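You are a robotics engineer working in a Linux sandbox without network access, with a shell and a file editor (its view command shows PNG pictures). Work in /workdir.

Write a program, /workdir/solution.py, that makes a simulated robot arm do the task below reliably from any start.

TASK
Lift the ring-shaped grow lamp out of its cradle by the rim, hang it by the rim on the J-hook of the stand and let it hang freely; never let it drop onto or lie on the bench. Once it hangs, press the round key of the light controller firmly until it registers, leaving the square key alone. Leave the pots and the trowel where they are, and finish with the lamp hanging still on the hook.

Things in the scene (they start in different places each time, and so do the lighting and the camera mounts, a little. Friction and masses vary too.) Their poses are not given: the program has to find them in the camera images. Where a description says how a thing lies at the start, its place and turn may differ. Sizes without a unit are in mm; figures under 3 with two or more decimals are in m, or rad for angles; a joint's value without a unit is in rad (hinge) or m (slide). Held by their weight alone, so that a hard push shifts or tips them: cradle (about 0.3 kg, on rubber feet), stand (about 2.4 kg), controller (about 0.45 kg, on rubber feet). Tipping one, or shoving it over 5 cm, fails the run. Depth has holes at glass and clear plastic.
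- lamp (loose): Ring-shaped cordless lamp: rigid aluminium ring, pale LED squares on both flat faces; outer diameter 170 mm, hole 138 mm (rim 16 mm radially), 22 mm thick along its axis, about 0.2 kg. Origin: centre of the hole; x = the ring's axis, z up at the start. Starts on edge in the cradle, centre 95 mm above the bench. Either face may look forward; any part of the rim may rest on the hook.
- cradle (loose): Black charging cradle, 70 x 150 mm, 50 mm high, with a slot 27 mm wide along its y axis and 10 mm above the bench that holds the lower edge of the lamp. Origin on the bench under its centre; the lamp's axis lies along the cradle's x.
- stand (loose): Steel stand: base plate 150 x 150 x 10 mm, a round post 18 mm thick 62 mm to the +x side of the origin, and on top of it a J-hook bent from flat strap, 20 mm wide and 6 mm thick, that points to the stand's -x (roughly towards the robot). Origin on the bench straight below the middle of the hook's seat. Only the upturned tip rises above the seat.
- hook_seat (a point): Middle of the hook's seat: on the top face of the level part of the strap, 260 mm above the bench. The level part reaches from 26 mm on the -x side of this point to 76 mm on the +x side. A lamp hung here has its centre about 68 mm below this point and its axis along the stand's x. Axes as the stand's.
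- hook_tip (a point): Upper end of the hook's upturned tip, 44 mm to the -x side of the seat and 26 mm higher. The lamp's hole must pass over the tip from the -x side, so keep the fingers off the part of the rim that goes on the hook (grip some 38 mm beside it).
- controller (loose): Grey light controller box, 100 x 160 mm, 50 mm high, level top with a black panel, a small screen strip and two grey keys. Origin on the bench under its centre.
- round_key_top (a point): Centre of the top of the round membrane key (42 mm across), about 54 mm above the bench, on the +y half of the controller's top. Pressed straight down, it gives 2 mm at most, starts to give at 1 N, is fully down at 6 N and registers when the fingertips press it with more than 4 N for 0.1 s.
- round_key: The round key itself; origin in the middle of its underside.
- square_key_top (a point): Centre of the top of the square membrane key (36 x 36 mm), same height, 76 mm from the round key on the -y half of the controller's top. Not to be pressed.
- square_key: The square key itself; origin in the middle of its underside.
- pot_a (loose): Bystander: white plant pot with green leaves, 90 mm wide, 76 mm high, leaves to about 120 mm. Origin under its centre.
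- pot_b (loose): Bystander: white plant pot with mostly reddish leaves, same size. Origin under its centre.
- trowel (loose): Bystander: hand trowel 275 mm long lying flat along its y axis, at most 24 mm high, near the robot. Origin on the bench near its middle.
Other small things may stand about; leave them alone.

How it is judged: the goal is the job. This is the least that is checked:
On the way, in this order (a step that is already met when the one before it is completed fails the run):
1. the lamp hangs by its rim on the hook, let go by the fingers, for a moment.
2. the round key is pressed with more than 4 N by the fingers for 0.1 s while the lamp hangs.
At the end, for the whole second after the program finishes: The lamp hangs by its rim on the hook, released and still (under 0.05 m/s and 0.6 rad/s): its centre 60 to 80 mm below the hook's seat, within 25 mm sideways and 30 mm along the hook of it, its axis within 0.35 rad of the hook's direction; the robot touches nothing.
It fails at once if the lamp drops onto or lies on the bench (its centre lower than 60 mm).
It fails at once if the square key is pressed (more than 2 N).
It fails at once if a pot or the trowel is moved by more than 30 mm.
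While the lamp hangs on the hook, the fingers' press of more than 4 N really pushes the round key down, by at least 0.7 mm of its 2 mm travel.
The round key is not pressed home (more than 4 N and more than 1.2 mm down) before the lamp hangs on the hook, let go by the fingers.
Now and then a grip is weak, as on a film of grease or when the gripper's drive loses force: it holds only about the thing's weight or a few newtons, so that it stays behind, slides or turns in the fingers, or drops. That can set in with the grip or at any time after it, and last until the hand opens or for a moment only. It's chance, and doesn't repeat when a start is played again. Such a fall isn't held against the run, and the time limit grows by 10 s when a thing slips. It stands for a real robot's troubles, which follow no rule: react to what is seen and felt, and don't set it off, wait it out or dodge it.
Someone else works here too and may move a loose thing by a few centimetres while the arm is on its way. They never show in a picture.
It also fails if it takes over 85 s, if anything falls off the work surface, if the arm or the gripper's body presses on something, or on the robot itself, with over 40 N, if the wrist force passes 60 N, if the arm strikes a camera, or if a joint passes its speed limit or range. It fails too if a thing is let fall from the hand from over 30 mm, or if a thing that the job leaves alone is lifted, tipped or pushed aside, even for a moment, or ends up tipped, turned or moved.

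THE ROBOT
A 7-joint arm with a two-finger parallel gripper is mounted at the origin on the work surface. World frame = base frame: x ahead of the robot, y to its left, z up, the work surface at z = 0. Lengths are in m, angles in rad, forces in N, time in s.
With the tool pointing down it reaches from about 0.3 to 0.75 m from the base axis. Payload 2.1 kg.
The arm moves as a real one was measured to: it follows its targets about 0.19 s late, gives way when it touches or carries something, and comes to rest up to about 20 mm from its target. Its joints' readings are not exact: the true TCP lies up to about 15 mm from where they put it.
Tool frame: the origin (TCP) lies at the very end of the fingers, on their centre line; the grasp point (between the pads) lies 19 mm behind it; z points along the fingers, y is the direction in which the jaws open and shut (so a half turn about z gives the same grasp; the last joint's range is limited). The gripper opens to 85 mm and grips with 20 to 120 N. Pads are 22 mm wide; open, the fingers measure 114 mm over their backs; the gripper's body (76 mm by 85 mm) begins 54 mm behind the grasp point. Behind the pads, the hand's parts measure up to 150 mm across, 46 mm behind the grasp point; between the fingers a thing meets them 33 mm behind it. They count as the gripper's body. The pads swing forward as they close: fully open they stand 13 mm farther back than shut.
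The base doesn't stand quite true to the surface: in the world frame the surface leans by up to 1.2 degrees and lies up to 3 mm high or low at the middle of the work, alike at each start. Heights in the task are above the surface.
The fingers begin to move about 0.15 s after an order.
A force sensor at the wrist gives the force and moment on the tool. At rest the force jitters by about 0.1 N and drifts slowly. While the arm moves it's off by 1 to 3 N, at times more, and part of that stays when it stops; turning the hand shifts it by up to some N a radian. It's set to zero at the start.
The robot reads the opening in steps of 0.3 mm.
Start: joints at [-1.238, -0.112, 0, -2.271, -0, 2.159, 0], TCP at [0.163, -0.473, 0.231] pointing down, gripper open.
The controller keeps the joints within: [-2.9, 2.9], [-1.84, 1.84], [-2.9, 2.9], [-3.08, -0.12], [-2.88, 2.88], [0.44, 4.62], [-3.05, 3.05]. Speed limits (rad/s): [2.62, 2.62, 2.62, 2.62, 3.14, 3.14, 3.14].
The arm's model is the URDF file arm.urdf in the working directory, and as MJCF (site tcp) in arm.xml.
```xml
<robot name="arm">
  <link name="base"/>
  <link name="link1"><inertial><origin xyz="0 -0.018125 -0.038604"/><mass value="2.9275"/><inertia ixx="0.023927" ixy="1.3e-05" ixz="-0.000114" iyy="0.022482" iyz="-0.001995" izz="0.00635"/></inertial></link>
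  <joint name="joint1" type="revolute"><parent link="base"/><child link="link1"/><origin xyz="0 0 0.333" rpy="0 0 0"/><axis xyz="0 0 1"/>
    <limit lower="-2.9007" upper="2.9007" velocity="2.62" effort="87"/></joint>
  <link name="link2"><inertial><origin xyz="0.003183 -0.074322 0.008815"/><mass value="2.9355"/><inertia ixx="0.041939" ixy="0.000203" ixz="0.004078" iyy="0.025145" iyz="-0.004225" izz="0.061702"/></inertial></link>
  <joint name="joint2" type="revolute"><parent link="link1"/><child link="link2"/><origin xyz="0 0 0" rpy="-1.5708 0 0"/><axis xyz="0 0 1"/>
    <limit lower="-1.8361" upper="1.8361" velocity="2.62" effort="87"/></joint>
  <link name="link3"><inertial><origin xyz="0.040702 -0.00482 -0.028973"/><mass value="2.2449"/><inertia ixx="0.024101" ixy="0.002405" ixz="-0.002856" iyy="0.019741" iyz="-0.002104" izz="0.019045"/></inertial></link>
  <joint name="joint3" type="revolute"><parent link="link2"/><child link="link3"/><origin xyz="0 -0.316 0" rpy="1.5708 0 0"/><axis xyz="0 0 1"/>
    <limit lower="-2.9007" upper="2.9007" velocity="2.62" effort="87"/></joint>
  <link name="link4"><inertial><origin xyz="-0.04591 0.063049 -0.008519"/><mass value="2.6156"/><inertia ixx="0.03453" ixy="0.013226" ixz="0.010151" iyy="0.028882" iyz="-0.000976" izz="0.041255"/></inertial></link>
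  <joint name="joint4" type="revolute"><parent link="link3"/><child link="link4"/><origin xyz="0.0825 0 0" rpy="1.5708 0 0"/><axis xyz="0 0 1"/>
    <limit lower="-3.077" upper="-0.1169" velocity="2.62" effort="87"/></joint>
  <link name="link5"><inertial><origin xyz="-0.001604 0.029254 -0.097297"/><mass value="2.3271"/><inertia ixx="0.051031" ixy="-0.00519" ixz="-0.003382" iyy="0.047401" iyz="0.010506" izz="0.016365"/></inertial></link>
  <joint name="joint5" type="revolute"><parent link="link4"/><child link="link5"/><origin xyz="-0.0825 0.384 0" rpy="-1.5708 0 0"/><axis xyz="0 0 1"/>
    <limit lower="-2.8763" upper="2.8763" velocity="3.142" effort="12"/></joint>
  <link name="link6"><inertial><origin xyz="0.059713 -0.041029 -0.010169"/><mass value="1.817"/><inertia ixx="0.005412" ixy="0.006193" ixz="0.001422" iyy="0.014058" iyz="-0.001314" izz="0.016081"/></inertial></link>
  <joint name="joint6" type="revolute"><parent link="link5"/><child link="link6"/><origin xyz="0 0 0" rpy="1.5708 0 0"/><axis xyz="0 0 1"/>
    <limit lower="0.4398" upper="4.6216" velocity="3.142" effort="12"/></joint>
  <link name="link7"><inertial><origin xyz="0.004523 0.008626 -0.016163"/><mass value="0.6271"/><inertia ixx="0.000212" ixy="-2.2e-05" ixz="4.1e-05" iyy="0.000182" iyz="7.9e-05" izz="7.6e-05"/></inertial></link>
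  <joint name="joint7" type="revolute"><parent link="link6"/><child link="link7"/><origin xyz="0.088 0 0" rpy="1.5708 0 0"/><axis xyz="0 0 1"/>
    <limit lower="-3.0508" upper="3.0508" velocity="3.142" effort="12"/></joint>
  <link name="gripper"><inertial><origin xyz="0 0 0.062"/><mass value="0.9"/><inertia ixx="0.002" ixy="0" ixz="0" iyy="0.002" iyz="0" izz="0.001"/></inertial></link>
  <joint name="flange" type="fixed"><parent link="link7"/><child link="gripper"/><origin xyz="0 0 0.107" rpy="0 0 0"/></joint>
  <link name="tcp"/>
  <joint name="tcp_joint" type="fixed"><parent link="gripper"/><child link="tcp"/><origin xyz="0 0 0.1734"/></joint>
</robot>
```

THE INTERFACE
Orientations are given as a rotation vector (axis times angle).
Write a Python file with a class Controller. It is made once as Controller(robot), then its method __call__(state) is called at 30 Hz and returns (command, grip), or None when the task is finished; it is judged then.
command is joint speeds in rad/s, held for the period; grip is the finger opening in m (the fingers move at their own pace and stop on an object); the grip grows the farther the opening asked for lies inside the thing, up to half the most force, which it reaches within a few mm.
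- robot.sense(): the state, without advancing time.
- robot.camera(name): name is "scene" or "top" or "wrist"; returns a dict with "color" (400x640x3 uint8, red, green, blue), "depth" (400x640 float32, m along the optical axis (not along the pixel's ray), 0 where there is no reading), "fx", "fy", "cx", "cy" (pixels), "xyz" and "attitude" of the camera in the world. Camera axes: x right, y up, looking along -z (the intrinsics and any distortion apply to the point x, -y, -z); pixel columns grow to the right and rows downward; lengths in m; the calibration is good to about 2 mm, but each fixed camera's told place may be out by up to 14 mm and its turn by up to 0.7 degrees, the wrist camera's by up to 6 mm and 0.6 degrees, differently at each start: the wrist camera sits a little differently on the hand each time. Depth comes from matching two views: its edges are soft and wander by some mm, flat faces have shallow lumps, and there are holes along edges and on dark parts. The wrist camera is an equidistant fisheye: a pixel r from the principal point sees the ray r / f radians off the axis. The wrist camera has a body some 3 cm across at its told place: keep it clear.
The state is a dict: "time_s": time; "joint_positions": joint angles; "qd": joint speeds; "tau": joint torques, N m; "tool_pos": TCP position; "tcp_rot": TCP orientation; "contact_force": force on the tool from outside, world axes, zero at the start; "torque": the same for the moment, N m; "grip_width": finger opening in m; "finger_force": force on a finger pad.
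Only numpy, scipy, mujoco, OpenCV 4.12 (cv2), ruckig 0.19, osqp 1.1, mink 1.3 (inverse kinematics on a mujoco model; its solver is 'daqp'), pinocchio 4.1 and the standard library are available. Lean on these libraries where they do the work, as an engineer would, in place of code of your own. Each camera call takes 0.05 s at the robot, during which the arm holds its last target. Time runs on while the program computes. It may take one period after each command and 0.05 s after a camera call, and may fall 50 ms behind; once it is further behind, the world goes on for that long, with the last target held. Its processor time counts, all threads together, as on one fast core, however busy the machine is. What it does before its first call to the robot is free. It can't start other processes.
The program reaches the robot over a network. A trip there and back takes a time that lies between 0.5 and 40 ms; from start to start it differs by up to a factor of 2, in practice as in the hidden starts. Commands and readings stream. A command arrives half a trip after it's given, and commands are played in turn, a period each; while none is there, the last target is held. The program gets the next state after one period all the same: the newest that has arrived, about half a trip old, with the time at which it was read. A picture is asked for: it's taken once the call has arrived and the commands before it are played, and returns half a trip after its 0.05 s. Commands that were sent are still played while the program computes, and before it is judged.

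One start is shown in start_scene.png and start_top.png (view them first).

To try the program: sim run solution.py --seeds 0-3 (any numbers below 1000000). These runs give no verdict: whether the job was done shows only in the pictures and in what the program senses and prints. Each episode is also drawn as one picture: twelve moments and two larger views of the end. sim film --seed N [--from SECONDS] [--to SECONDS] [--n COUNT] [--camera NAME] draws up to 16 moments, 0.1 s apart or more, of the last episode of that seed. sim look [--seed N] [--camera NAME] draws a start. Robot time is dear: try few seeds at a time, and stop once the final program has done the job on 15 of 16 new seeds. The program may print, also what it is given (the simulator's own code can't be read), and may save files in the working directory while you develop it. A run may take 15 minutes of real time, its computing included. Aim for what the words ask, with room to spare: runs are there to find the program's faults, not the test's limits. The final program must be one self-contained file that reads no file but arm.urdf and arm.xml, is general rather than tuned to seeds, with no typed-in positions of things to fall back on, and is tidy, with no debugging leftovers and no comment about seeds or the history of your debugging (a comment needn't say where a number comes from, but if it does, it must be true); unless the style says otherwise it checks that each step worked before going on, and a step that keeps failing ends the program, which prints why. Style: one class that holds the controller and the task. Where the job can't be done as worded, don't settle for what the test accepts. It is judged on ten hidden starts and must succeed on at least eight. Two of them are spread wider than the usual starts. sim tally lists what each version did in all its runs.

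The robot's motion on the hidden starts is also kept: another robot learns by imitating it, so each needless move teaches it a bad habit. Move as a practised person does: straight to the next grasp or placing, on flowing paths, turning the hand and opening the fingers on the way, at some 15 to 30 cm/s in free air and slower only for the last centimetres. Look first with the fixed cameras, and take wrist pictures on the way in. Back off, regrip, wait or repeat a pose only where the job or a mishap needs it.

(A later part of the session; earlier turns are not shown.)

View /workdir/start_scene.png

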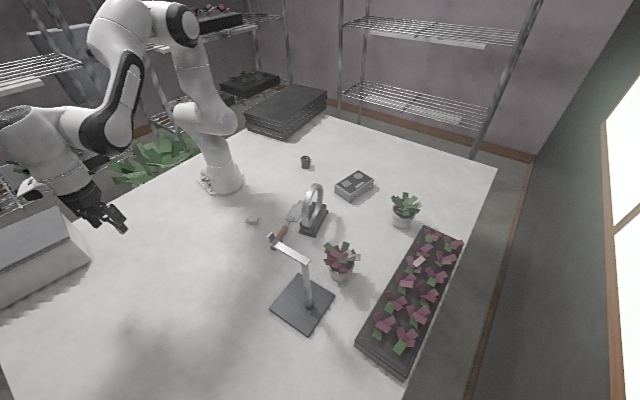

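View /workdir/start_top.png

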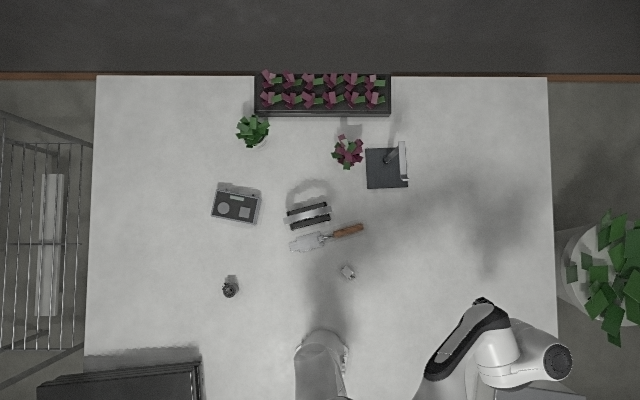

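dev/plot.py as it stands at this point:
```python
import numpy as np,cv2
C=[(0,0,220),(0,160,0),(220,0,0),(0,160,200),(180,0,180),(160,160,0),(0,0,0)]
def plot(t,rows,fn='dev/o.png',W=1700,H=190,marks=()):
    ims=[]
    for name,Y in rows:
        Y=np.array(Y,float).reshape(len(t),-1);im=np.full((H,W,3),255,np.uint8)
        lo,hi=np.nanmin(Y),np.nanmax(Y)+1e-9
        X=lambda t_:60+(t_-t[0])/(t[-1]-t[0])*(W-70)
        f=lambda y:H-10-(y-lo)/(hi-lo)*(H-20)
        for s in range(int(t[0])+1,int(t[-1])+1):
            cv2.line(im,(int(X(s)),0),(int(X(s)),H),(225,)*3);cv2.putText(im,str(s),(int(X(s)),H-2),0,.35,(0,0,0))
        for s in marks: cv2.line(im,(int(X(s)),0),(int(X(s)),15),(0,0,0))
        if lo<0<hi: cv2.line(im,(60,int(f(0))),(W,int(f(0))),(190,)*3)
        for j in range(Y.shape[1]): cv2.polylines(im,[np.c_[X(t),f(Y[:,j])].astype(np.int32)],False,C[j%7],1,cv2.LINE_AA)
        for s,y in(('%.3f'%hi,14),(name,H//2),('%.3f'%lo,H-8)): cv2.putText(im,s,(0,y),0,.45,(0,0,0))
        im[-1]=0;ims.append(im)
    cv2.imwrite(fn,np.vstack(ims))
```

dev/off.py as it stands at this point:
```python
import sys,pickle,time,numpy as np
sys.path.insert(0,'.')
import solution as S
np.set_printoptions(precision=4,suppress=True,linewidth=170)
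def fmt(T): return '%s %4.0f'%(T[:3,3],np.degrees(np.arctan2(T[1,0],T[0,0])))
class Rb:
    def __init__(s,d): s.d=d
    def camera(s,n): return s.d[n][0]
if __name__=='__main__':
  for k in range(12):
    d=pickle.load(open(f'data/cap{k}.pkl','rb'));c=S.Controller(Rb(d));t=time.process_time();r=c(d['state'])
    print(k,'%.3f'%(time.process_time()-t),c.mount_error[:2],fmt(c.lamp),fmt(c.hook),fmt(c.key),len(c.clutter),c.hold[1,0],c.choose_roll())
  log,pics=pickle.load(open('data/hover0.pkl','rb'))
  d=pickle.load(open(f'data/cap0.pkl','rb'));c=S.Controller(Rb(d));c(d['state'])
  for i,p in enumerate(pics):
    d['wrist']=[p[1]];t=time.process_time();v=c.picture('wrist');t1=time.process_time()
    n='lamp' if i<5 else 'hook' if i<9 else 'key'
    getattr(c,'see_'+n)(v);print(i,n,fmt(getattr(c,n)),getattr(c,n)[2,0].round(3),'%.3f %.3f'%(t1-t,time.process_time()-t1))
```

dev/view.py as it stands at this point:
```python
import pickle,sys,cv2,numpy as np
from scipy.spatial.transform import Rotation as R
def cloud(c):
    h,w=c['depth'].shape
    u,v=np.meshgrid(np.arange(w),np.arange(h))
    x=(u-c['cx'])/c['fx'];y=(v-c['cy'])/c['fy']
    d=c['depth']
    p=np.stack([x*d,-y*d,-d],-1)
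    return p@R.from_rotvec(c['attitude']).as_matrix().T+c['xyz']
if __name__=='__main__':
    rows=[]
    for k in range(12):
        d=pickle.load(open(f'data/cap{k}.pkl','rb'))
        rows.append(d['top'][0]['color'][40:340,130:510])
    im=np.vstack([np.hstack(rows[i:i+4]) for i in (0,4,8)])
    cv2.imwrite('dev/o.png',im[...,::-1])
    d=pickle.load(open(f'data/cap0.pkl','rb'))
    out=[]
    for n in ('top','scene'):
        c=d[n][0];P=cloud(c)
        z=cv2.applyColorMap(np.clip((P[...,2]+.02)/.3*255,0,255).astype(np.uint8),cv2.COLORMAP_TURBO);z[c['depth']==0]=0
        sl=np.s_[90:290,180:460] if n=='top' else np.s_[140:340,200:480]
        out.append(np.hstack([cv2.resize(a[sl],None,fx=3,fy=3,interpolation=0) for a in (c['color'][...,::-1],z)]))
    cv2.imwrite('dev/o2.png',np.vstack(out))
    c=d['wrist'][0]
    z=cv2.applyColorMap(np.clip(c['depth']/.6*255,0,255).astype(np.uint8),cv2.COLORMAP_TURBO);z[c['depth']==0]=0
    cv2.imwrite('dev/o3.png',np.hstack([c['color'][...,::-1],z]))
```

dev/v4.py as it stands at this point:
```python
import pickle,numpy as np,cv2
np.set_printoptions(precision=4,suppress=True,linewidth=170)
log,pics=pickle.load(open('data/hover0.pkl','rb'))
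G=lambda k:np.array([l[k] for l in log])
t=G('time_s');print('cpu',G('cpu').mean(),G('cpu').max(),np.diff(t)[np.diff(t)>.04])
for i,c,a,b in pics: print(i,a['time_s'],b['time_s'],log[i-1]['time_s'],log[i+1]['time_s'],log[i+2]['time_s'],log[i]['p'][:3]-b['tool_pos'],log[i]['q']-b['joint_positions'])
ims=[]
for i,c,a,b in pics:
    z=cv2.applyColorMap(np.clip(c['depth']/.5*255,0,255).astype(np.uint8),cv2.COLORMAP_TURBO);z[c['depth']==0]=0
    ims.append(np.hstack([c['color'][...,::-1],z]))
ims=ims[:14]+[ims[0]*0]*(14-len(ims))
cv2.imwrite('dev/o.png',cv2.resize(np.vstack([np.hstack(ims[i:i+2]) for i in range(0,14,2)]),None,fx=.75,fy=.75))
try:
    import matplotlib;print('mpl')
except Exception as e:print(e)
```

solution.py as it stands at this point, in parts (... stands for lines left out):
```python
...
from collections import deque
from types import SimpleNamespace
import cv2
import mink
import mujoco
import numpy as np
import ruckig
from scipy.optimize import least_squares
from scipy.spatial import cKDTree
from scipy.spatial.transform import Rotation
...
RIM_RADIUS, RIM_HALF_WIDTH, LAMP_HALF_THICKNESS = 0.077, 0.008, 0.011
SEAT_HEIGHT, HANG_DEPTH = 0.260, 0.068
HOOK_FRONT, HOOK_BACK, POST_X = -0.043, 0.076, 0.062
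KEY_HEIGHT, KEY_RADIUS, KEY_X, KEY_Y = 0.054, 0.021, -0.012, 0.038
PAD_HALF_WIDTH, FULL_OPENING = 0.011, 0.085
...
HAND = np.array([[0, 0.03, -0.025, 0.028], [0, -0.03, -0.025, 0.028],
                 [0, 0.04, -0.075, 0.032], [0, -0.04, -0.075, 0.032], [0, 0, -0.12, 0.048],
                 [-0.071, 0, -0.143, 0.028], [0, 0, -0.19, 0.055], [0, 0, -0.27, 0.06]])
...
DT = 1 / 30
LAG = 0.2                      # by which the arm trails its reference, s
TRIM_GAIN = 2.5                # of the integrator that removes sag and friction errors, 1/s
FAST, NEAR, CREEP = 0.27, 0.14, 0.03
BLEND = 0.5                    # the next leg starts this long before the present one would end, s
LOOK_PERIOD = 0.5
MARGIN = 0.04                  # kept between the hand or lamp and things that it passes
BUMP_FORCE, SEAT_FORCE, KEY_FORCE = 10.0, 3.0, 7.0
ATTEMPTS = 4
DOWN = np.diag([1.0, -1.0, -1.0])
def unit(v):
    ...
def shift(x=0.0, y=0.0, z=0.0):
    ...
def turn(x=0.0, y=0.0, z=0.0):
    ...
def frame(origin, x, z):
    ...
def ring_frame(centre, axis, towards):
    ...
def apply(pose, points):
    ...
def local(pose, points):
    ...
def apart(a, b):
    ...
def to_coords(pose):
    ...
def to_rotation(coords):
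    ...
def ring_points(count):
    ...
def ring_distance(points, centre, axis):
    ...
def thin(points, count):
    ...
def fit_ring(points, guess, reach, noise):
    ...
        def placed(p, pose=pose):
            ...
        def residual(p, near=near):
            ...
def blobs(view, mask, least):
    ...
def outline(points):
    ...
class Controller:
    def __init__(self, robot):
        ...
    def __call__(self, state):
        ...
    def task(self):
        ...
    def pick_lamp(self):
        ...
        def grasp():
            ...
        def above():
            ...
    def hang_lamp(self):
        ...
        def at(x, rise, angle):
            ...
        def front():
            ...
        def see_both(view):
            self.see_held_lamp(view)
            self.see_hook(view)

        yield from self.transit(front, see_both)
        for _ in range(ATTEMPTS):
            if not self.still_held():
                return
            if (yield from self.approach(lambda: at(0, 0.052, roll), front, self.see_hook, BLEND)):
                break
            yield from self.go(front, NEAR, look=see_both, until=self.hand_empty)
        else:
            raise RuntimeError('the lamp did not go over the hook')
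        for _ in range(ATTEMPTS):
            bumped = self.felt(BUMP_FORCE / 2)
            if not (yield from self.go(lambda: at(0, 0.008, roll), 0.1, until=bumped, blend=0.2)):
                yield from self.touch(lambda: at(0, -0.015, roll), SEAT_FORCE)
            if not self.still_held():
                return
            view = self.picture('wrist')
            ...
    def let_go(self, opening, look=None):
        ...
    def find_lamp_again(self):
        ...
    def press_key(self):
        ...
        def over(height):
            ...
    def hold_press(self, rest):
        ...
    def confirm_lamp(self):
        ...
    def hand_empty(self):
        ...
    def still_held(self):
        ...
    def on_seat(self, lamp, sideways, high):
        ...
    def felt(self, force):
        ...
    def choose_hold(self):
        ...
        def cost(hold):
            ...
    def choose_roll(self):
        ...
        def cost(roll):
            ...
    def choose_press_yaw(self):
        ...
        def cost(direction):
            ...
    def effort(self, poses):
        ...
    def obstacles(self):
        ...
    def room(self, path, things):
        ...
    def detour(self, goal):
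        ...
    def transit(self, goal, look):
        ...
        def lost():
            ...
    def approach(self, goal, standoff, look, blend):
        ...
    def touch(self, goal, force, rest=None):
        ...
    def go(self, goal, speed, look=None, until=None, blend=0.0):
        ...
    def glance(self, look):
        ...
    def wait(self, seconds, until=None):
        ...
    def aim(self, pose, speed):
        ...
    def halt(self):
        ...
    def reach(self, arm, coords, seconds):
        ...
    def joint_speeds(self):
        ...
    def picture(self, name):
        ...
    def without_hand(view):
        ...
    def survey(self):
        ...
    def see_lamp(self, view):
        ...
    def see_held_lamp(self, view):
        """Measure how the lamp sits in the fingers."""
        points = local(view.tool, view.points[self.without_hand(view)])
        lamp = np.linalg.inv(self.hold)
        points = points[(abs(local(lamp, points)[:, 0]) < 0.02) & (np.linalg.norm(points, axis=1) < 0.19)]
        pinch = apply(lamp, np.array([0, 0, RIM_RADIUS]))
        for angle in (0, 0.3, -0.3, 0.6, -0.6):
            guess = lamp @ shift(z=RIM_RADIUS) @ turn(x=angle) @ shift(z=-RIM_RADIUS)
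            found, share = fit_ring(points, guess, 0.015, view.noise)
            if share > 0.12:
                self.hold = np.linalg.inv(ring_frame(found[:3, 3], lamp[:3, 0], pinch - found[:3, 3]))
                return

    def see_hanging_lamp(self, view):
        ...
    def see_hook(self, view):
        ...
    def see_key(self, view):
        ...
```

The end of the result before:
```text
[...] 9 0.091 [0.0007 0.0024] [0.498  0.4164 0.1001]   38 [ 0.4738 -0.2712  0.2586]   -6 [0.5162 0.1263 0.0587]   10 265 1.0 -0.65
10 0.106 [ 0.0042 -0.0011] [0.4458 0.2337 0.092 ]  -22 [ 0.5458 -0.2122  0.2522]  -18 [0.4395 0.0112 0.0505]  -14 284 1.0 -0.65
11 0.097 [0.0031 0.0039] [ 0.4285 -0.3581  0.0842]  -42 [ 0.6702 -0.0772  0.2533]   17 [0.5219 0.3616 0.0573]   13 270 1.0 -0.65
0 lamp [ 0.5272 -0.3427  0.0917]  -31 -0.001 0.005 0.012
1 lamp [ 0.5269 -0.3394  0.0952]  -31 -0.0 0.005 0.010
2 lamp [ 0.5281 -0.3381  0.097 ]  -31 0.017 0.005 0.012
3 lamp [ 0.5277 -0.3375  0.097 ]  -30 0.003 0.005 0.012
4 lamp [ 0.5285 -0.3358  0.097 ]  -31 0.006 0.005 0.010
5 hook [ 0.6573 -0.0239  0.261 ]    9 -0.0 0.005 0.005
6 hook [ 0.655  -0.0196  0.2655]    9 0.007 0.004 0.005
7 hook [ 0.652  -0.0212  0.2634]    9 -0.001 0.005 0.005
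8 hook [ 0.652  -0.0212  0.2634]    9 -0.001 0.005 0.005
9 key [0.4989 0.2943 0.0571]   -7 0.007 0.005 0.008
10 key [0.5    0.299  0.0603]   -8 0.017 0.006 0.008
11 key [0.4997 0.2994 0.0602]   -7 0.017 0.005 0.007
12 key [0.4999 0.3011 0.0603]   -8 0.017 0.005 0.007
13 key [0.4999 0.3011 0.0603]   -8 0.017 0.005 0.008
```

```bash
cd /workdir; python - <<'E'
s=open('solution.py').read()
s=s.replace("pinch = apply(lamp, np.array([0, 0, RIM_RADIUS]))","pinch = np.array([0, 0, -0.015])")
open('solution.py','w').write(s)
E
cat > dev/tail.py <<'E'


import os, pickle, time, traceback
Base = Controller
class Controller(Base):
    def __init__(s, robot):
        super().__init__(robot); s._log=[]; s._pics=[]; s._ev=[]; s._last=None
        for n in [n for n in dir(Base) if n.startswith('see_')]:
            def w(view,n=n,f=getattr(s,n)):
                t=time.process_time();r=f(view)
                s._ev.append((s.now,n,len(s._pics)-1,time.process_time()-t,{k:np.array(getattr(s,k)) for k in('lamp','hook','key','hold') if getattr(s,k) is not None},s.hung))
                return r
            setattr(s,n,w)
    def picture(s,name):
        v=super().picture(name);s._pics.append((s.now,name,v.shot));return v
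    def __call__(s,st):
        t=time.process_time()
        try: r=super().__call__(st)
        except Exception: traceback.print_exc(); print(traceback.format_exc()); r=None
        g=s.steps;ph=[]
        while g is not None and g.gi_frame is not None:
            ph.append('%s:%d'%(g.gi_code.co_name,g.gi_frame.f_lineno));g=g.gi_yieldfrom
        s._log.append(dict(st,q=s.arm.q.copy(),p=np.array(s.motion.current_position),trim=s.trim.copy(),grip=s.grip,ph=ph,cpu=time.process_time()-t,cmd=r and r[0]))
        if r is None:
            if not os.environ.get('NOFIN'):
                for _ in range(3): s._pics.append((s.robot.sense()['time_s'],'scene',s.robot.camera('scene')))
        if r is None or len(s._log)%FLUSH==0:
            if not hasattr(s,'_k'): s._k=len([f for f in os.listdir('data') if f.startswith('run')]);print('log',s._k)
            pickle.dump((s._log,s._pics,s._ev,s.mount,s.mount_error),open('data/run%d.pkl'%s._k,'wb'))
        return r
FLUSH=100000
E
cat > dev/mk.sh <<'E'
cat solution.py dev/tail.py $1 > dev/logged.py
E
cat > dev/an.py <<'E'
import sys,pickle,numpy as np
sys.path.insert(0,'.')
from plot import plot
from off import fmt,S
from scipy.spatial.transform import Rotation as R
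log,pics,ev,mount,me=pickle.load(open('data/run%s.pkl'%sys.argv[1],'rb'))
G=lambda k:np.array([l[k] for l in log]);t=G('time_s');p=G('p');x=G('tool_pos')
last=None;marks=[];L=[]
for l in log:
    ph=[a for a in l['ph'][1:] if a.split(':')[0] not in('go','glance','wait')]
    if ph!=last: L.append((l['time_s'],' '.join(ph)+' '+str(l['tool_pos'])));marks.append(l['time_s'])
    last=ph
for tt,n,i,cpu,d,h in ev:
    k={'see_lamp':'lamp','see_hook':'hook','see_key':'key','see_held_lamp':'hold'}.get(n,'lamp')
    s='    %s #%d %s %.3f '%(n,i,pics[i][1],cpu)+(fmt(d[k]) if k in d else '')
    if k=='hold': s+=' centre in tool %s'%np.linalg.inv(d['hold'])[:3,3]
    if k=='hook' and 'hold' in d and pics[i][1]=='wrist':
        c=pics[i][2];T=S.shift(*c['xyz'])@S.turn(*c['attitude'])@mount@np.linalg.inv(d['hold']);s+=' lamp in hook %s'%S.local(d['hook'],T[:3,3])
    L.append((tt,s+(' HUNG' if h else '')))
for a in sorted(L,key=lambda a:a[0]): print('%.2f'%a[0],a[1])
print('cpu',[(round(l['time_s'],2),round(l['cpu'],3)) for l in log if l['cpu']>.06])
pd=np.stack([np.interp(t-.2,t,p[:,k]) for k in range(6)],1)
re=(R.from_rotvec(G('tcp_rot'))*R.from_matrix(S.to_rotation(pd)).inv()).as_rotvec()
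plot(t,[('pos',x),('err',x-pd[:,:3]),('rerr',re),('v',np.linalg.norm(np.gradient(x,t,axis=0),axis=1)),('trim',G('trim')),('qd',G('qd')),('F',G('contact_force')),('T',G('torque')),('w',np.c_[G('grip_width'),G('finger_force')/1000])],marks=marks,H=170)
E
sh dev/mk.sh; sim run dev/logged.py --seeds 0; python dev/an.py 0
```

View /workdir/dev/o.png

```text
seed 0: ran (16.49 s)
  peaks (forces smoothed over 0.04 s; joint_speed as a share of its limit): {'wrist_N': 11.31, 'joint_speed': 0.44}
  printed:
    Done: the lamp hangs still on the hook and the round key was pressed.
    log 0
seed 0 drawn, picture: /workdir/pics/film_14_0.png
1 run
0.00 pick_lamp:243 transit:489 [ 0.1631 -0.4719  0.2295]
0.00     see_hook #1 top 0.004 [ 0.6587 -0.0029  0.261 ]    9
0.00     see_lamp #1 top 0.018 [ 0.5377 -0.32    0.093 ]  -29
0.00     see_key #1 top 0.008 [0.4985 0.312  0.0602]   -6
0.53     see_lamp #2 wrist 0.004 [ 0.5377 -0.32    0.093 ]  -29
1.08     see_lamp #3 wrist 0.008 [ 0.5273 -0.3427  0.0906]  -31
1.62     see_lamp #4 wrist 0.012 [ 0.5278 -0.3397  0.0941]  -31
1.73 pick_lamp:244 approach:495 [ 0.4377 -0.3673  0.2366]
2.17     see_lamp #5 wrist 0.016 [ 0.5277 -0.3365  0.0962]  -32
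2.72 pick_lamp:248 [ 0.532  -0.3458  0.162 ]
2.72     see_lamp #6 wrist 0.004 [ 0.5277 -0.3365  0.0962]  -32
3.36 pick_lamp:250 [ 0.5312 -0.3378  0.1485]
3.42 pick_lamp:257 [ 0.5306 -0.3375  0.1497]
4.12 hang_lamp:274 transit:489 [ 0.528  -0.3362  0.1917]
4.26     see_held_lamp #7 wrist 0.012 [ 0.0005 -0.0007  0.0528]  -90 centre in tool [-0.0029  0.0005  0.0527]
4.26     see_hook #7 wrist 0.004 [ 0.6587 -0.0029  0.261 ]    9 lamp in hook [-0.1801 -0.308  -0.0788]
4.81     see_held_lamp #8 wrist 0.012 [ 0.0009 -0.0006  0.0526]  -90 centre in tool [-0.0028  0.0009  0.0526]
4.81     see_hook #8 wrist 0.000 [ 0.6587 -0.0029  0.261 ]    9 lamp in hook [-0.1614 -0.2602 -0.0114]
5.35     see_held_lamp #9 wrist 0.008 [ 0.0014 -0.0007  0.0528]  -90 centre in tool [-0.0031  0.0014  0.0528]
5.35     see_hook #9 wrist 0.004 [ 0.6552 -0.0212  0.2619]   10 lamp in hook [-0.1331 -0.0879 -0.0181]
5.83 hang_lamp:278 approach:495 [ 0.5385 -0.0328  0.3018]
5.89     see_hook #10 wrist 0.008 [ 0.6536 -0.0178  0.2654]    8 lamp in hook [-0.1147  0.0138 -0.0149]
6.44     see_hook #11 wrist 0.004 [ 0.6537 -0.0183  0.2645]    9 lamp in hook [-0.0901  0.0054 -0.0133]
6.72 hang_lamp:285 [ 0.5965 -0.0427  0.2971]
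7.35 hang_lamp:286 touch:506 [ 0.6477 -0.0503  0.2469]
8.25 hang_lamp:303 let_go:308 [ 0.6605 -0.0462  0.2317]
8.25     see_held_lamp #12 wrist 0.016 [ 0.0043 -0.0006  0.0527]  -90 centre in tool [-0.0029  0.0043  0.0526]
8.25     see_hook #12 wrist 0.008 [ 0.6539 -0.0173  0.259 ]   10 lamp in hook [-0.0014  0.0047 -0.0683]
8.60 hang_lamp:303 let_go:312 [ 0.6606 -0.0464  0.2311]
9.17 hang_lamp:303 let_go:314 [ 0.6649 -0.0618  0.2524]
9.20 press_key:328 transit:488 [ 0.6649 -0.0649  0.2583]
9.20     see_hanging_lamp #13 wrist 0.008 [ 0.6504 -0.0147  0.1906]   10 HUNG
9.68 press_key:328 transit:489 [ 0.6661 -0.0961  0.3093]
10.14     see_key #14 wrist 0.004 [0.4985 0.312  0.0602]   -6 HUNG
10.68     see_key #15 wrist 0.008 [0.4972 0.2932 0.0533]   -8 HUNG
11.23     see_key #16 wrist 0.008 [0.4992 0.2984 0.0575]   -8 HUNG
11.38 press_key:329 approach:495 [0.5365 0.2135 0.2377]
11.78     see_key #17 wrist 0.004 [0.498  0.3013 0.0604]   -8 HUNG
12.32     see_key #18 wrist 0.004 [0.498  0.3013 0.0604]   -8 HUNG
12.43 press_key:333 touch:506 [0.5084 0.2987 0.0916]
13.63 press_key:334 hold_press:351 [0.5038 0.3023 0.0575]
13.87 press_key:337 [0.5038 0.3023 0.0574]
14.93 confirm_lamp:355 [0.5088 0.3065 0.135 ]
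14.97  [0.5087 0.3065 0.1364]
cpu [(0.0, 0.171)]
```

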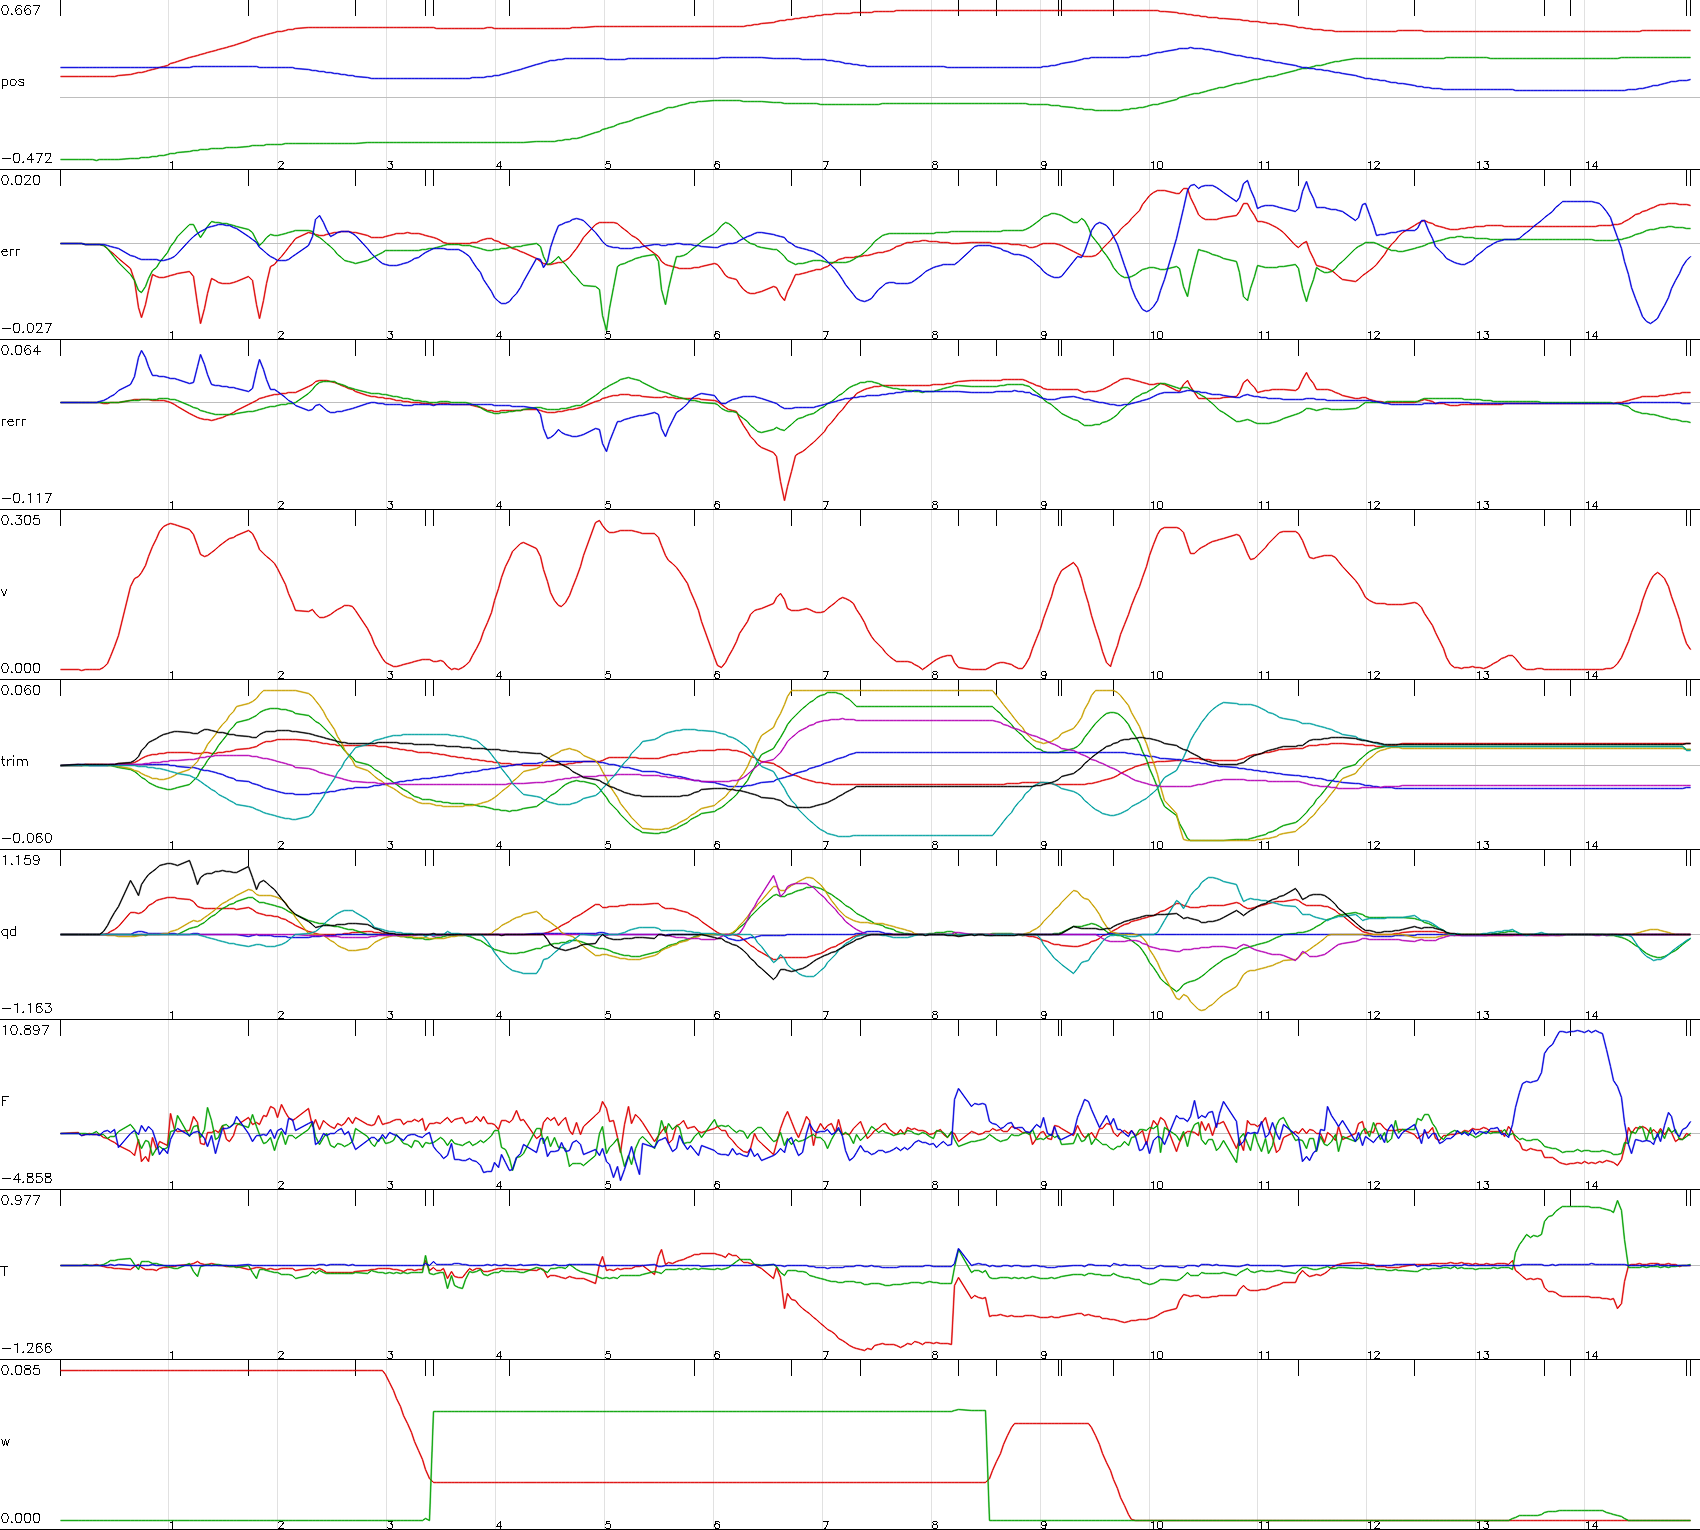

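View /workdir/pics/film_14_0.png

```bash
cd /workdir; cat > dev/pics.py <<'E'
import sys,pickle,numpy as np,cv2
log,pics,*_=pickle.load(open('data/run%s.pkl'%sys.argv[1],'rb'))
idx=[int(a) for a in sys.argv[2:]] or range(len(pics))
ims=[]
for i in idx:
    im=np.ascontiguousarray(pics[i][2]['color'][...,::-1]);cv2.putText(im,'#%d %.2f'%(i,pics[i][0]),(5,25),0,.8,(0,255,255),2);ims.append(im)
n=4 if len(ims)>9 else 3
ims+=[ims[0]*0]*(-len(ims)%n)
im=np.vstack([np.hstack(ims[i:i+n]) for i in range(0,len(ims),n)]);f=1800/im.shape[1]
cv2.imwrite('dev/o2.png',cv2.resize(im,None,fx=f,fy=f,interpolation=3))
E
python dev/pics.py 0 5 6 7 8 9 10 11 12 13 16 17 18
```

View /workdir/dev/o2.png

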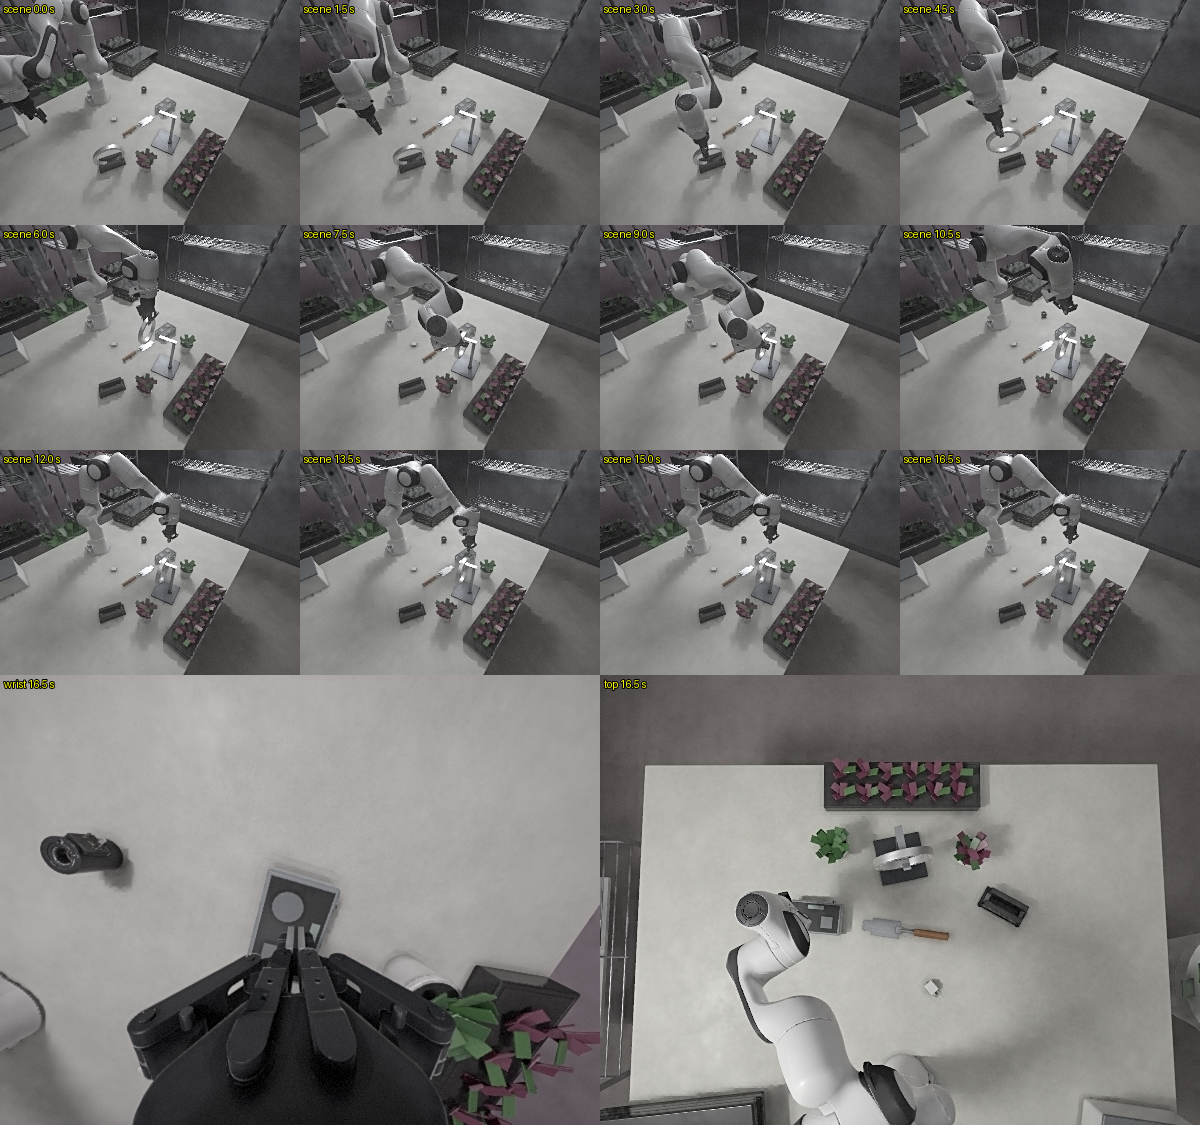

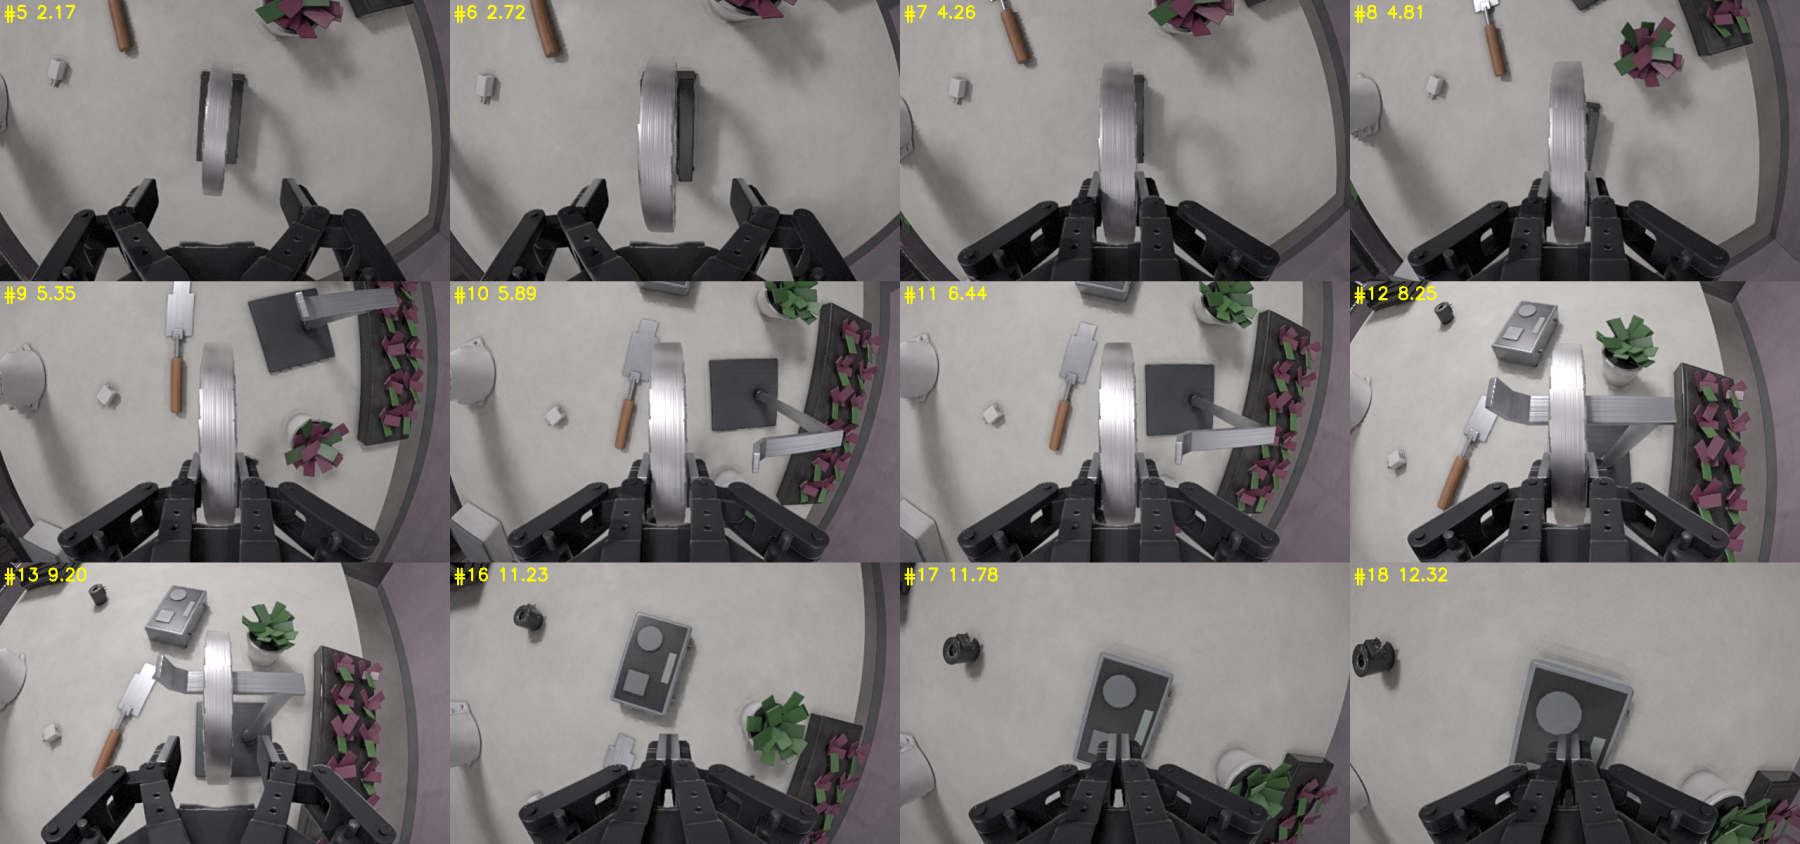

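```bash
cd /workdir; cat > dev/armmodel.py <<'E'
import numpy as np,mujoco,pickle
class Arm:
    H=1/240
    def __init__(s,P,q):
        s.m=mujoco.MjModel.from_xml_path('arm.xml');s.m.opt.gravity[:]=0;s.m.opt.timestep=s.H
        s.Kq,s.Dq,s.m.dof_frictionloss[:]=P[:7],P[7:14],P[14:21]
        s.Kx=np.repeat(P[21:23],3);s.Dx=np.repeat(P[23:25],3);s.delay=P[25]
        s.m.dof_solimp[:,:2]=.99;s.m.dof_damping[:]=s.Dq
        s.d=mujoco.MjData(s.m);s.d.qpos[:]=q;mujoco.mj_forward(s.m,s.d);s.J=np.zeros((6,7));s.f=np.zeros(3)
    def step(s,qt):
        d=s.d;mujoco.mj_jacSite(s.m,d,s.J[:3],s.J[3:],0);e=qt-d.qpos
        d.qfrc_applied[:]=s.Kq*e+s.J.T@(s.Kx*(s.J@e)-s.Dx*(s.J@d.qvel))+s.J[:3].T@s.f
        mujoco.mj_step(s.m,d)
P0=np.array([40,30,50,25,35,25,10,4,6,5,5,3,2,1,.6,.8,.5,.9,.8,.8,.3,400,15,37,2,.08])
if __name__=='__main__':
    from scipy.optimize import least_squares
    from multiprocessing import Pool
    D=[]
    for fn in('data/hover0.pkl','data/run0.pkl'):
        log=pickle.load(open(fn,'rb'))[0][:-1];G=lambda k:np.array([l[k] for l in log]);t=G('time_s');q=G('joint_positions')
        T=G('q') if 'hover' in fn else q[0]+np.cumsum(G('cmd'),0)/30
        ts=np.r_[0,np.stack([t[1:]-1/30,t[1:]],1).ravel()];ps=np.r_[q[:1],np.stack([np.r_[q[:1],T[:-2]],T[:-1]],1).reshape(-1,7)]
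        n=(t<(17 if 'hover' in fn else 13.2)).sum();D.append((t[:n],q[:n],ts,ps,'run' in fn))
    def res(x):
        P=P0*np.exp(x);o=[]
        for t,q,ts,ps,load in D:
            a=Arm(P,q[0]);tt=np.arange(0,t[-1],a.H);U=np.stack([np.interp(tt-a.delay,ts,ps[:,k]) for k in range(7)],1);Q=[]
            for k,u in zip(tt,U):
                a.f[2]=-2*(load and 3.7<k<8.2);Q.append(a.d.qpos.copy());a.step(u)
            Q=np.array(Q);o.append((np.stack([np.interp(t,tt,Q[:,k]) for k in range(7)],1)-q).ravel())
        return np.r_[np.concatenate(o),.02*x]
    with Pool(4) as pool:
        def jac(x):
            r=pool.map(res,[x]+[x+.02*e for e in np.eye(26)]);return (np.array(r[1:])-r[0]).T/.02
        print(res(np.zeros(26)).std());f=least_squares(res,np.zeros(26),jac,max_nfev=12)
    print(f.fun.std(),(P0*np.exp(f.x)).round(3));np.save('dev/armP.npy',P0*np.exp(f.x))
E
time OMP_NUM_THREADS=1 python dev/armmodel.py
```

```text
0.007020052207717392
0.0037542272641229468 [5.88560e+01 3.66530e+01 4.06850e+01 1.20290e+01 1.51016e+02 3.53480e+01
 1.27530e+01 7.02900e+00 6.90000e+00 3.40600e+00 3.24600e+00 1.93110e+01
 3.84700e+00 1.51100e+00 1.00200e+00 7.57000e-01 8.87000e-01 4.96000e-01
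 2.73000e+00 9.71000e-01 2.88000e-01 2.74668e+02 1.29940e+01 2.49300e+01
 2.14700e+00 8.20000e-02]

real	0m12.595s
user	0m38.570s
sys	0m0.266s
```

```bash
cd /workdir; cat > dev/v7.py <<'E'
from off import *
import cv2
o=[]
for k in range(12):
    d=pickle.load(open(f'data/cap{k}.pkl','rb'));c=S.Controller(Rb(d));c(d['state']);v=c.picture('wrist')
    P=S.local(v.tool,v.points[v.valid]);P=P[(abs(P[:,0])<.010)&(abs(abs(P[:,1])-.0427)<.002)&(P[:,2]>-.05)&(P[:,2]<0)]
    o.append([v.bench@[.16,-.47,1],*np.percentile(P[:,2],[90,98,100]),len(P)])
o=np.array(o);print(o,o.mean(0),o.std(0),(o-o[:,:1]).std(0))
log,pics,ev,mount,me=pickle.load(open('data/run0.pkl','rb'))
c.mount=mount;c.mount_error=me;ims=[]
for i in (5,9,13,17):
    d['wrist']=[pics[i][2]];v=c.picture('wrist');P=S.local(v.tool,v.points[v.valid]);P=P[(P[:,2]<.01)&(np.linalg.norm(P,axis=1)<.15)]
    im=np.full((900,450,3),255,np.uint8)
    for g in range(-5,6): im[:,225+g*40]=220
    for g in range(0,900,40): im[g]=220
    im[(40-P[:,2]*2000).astype(int),(225+P[:,1]*2000).astype(int).clip(0,449)]=0
    im[(480-P[:,2]*2000).astype(int),(225+P[:,0]*2000).astype(int).clip(0,449)]=0
    ims.append(im)
cv2.imwrite('dev/o.png',np.hstack(ims))
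E
python dev/v7.py
```

View /workdir/dev/o.png

```text
[[ -0.0021  -0.0242  -0.0204  -0.0144 333.    ]
 [ -0.0013  -0.0229  -0.0199  -0.0168 352.    ]
 [ -0.0079  -0.0194  -0.0165  -0.0146 418.    ]
 [ -0.0038  -0.0207  -0.0175  -0.0151 373.    ]
 [ -0.0021  -0.0239  -0.0207  -0.0191 397.    ]
 [ -0.0081  -0.017   -0.0138  -0.0094 386.    ]
 [ -0.0023  -0.0233  -0.0197  -0.0181 378.    ]
 [ -0.002   -0.0239  -0.0205  -0.0187 422.    ]
 [  0.0013  -0.0262  -0.023   -0.0207 379.    ]
 [ -0.0014  -0.0236  -0.0201  -0.016  311.    ]
 [ -0.0063  -0.0206  -0.0164  -0.0145 372.    ]
 [ -0.0064  -0.0192  -0.0168  -0.0154 337.    ]] [ -0.0035  -0.0221  -0.0188  -0.0161 371.5   ] [ 0.0028  0.0026  0.0025  0.0028 32.1286] [ 0.      0.0053  0.0052  0.0054 32.1293]
```

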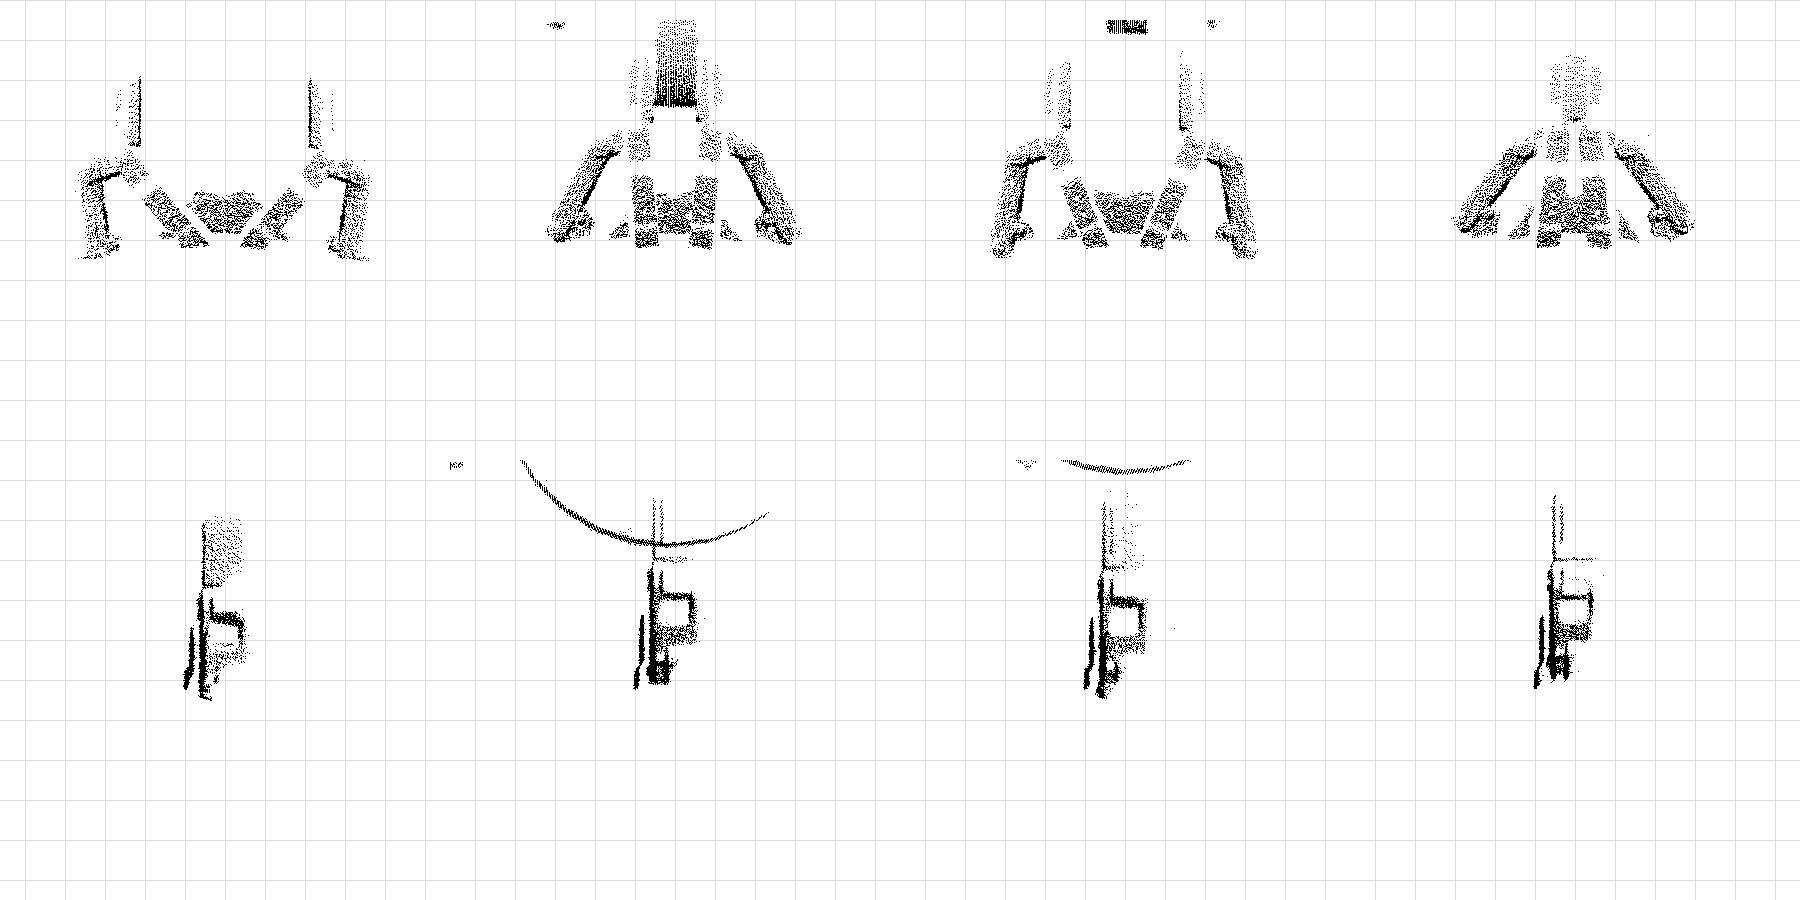

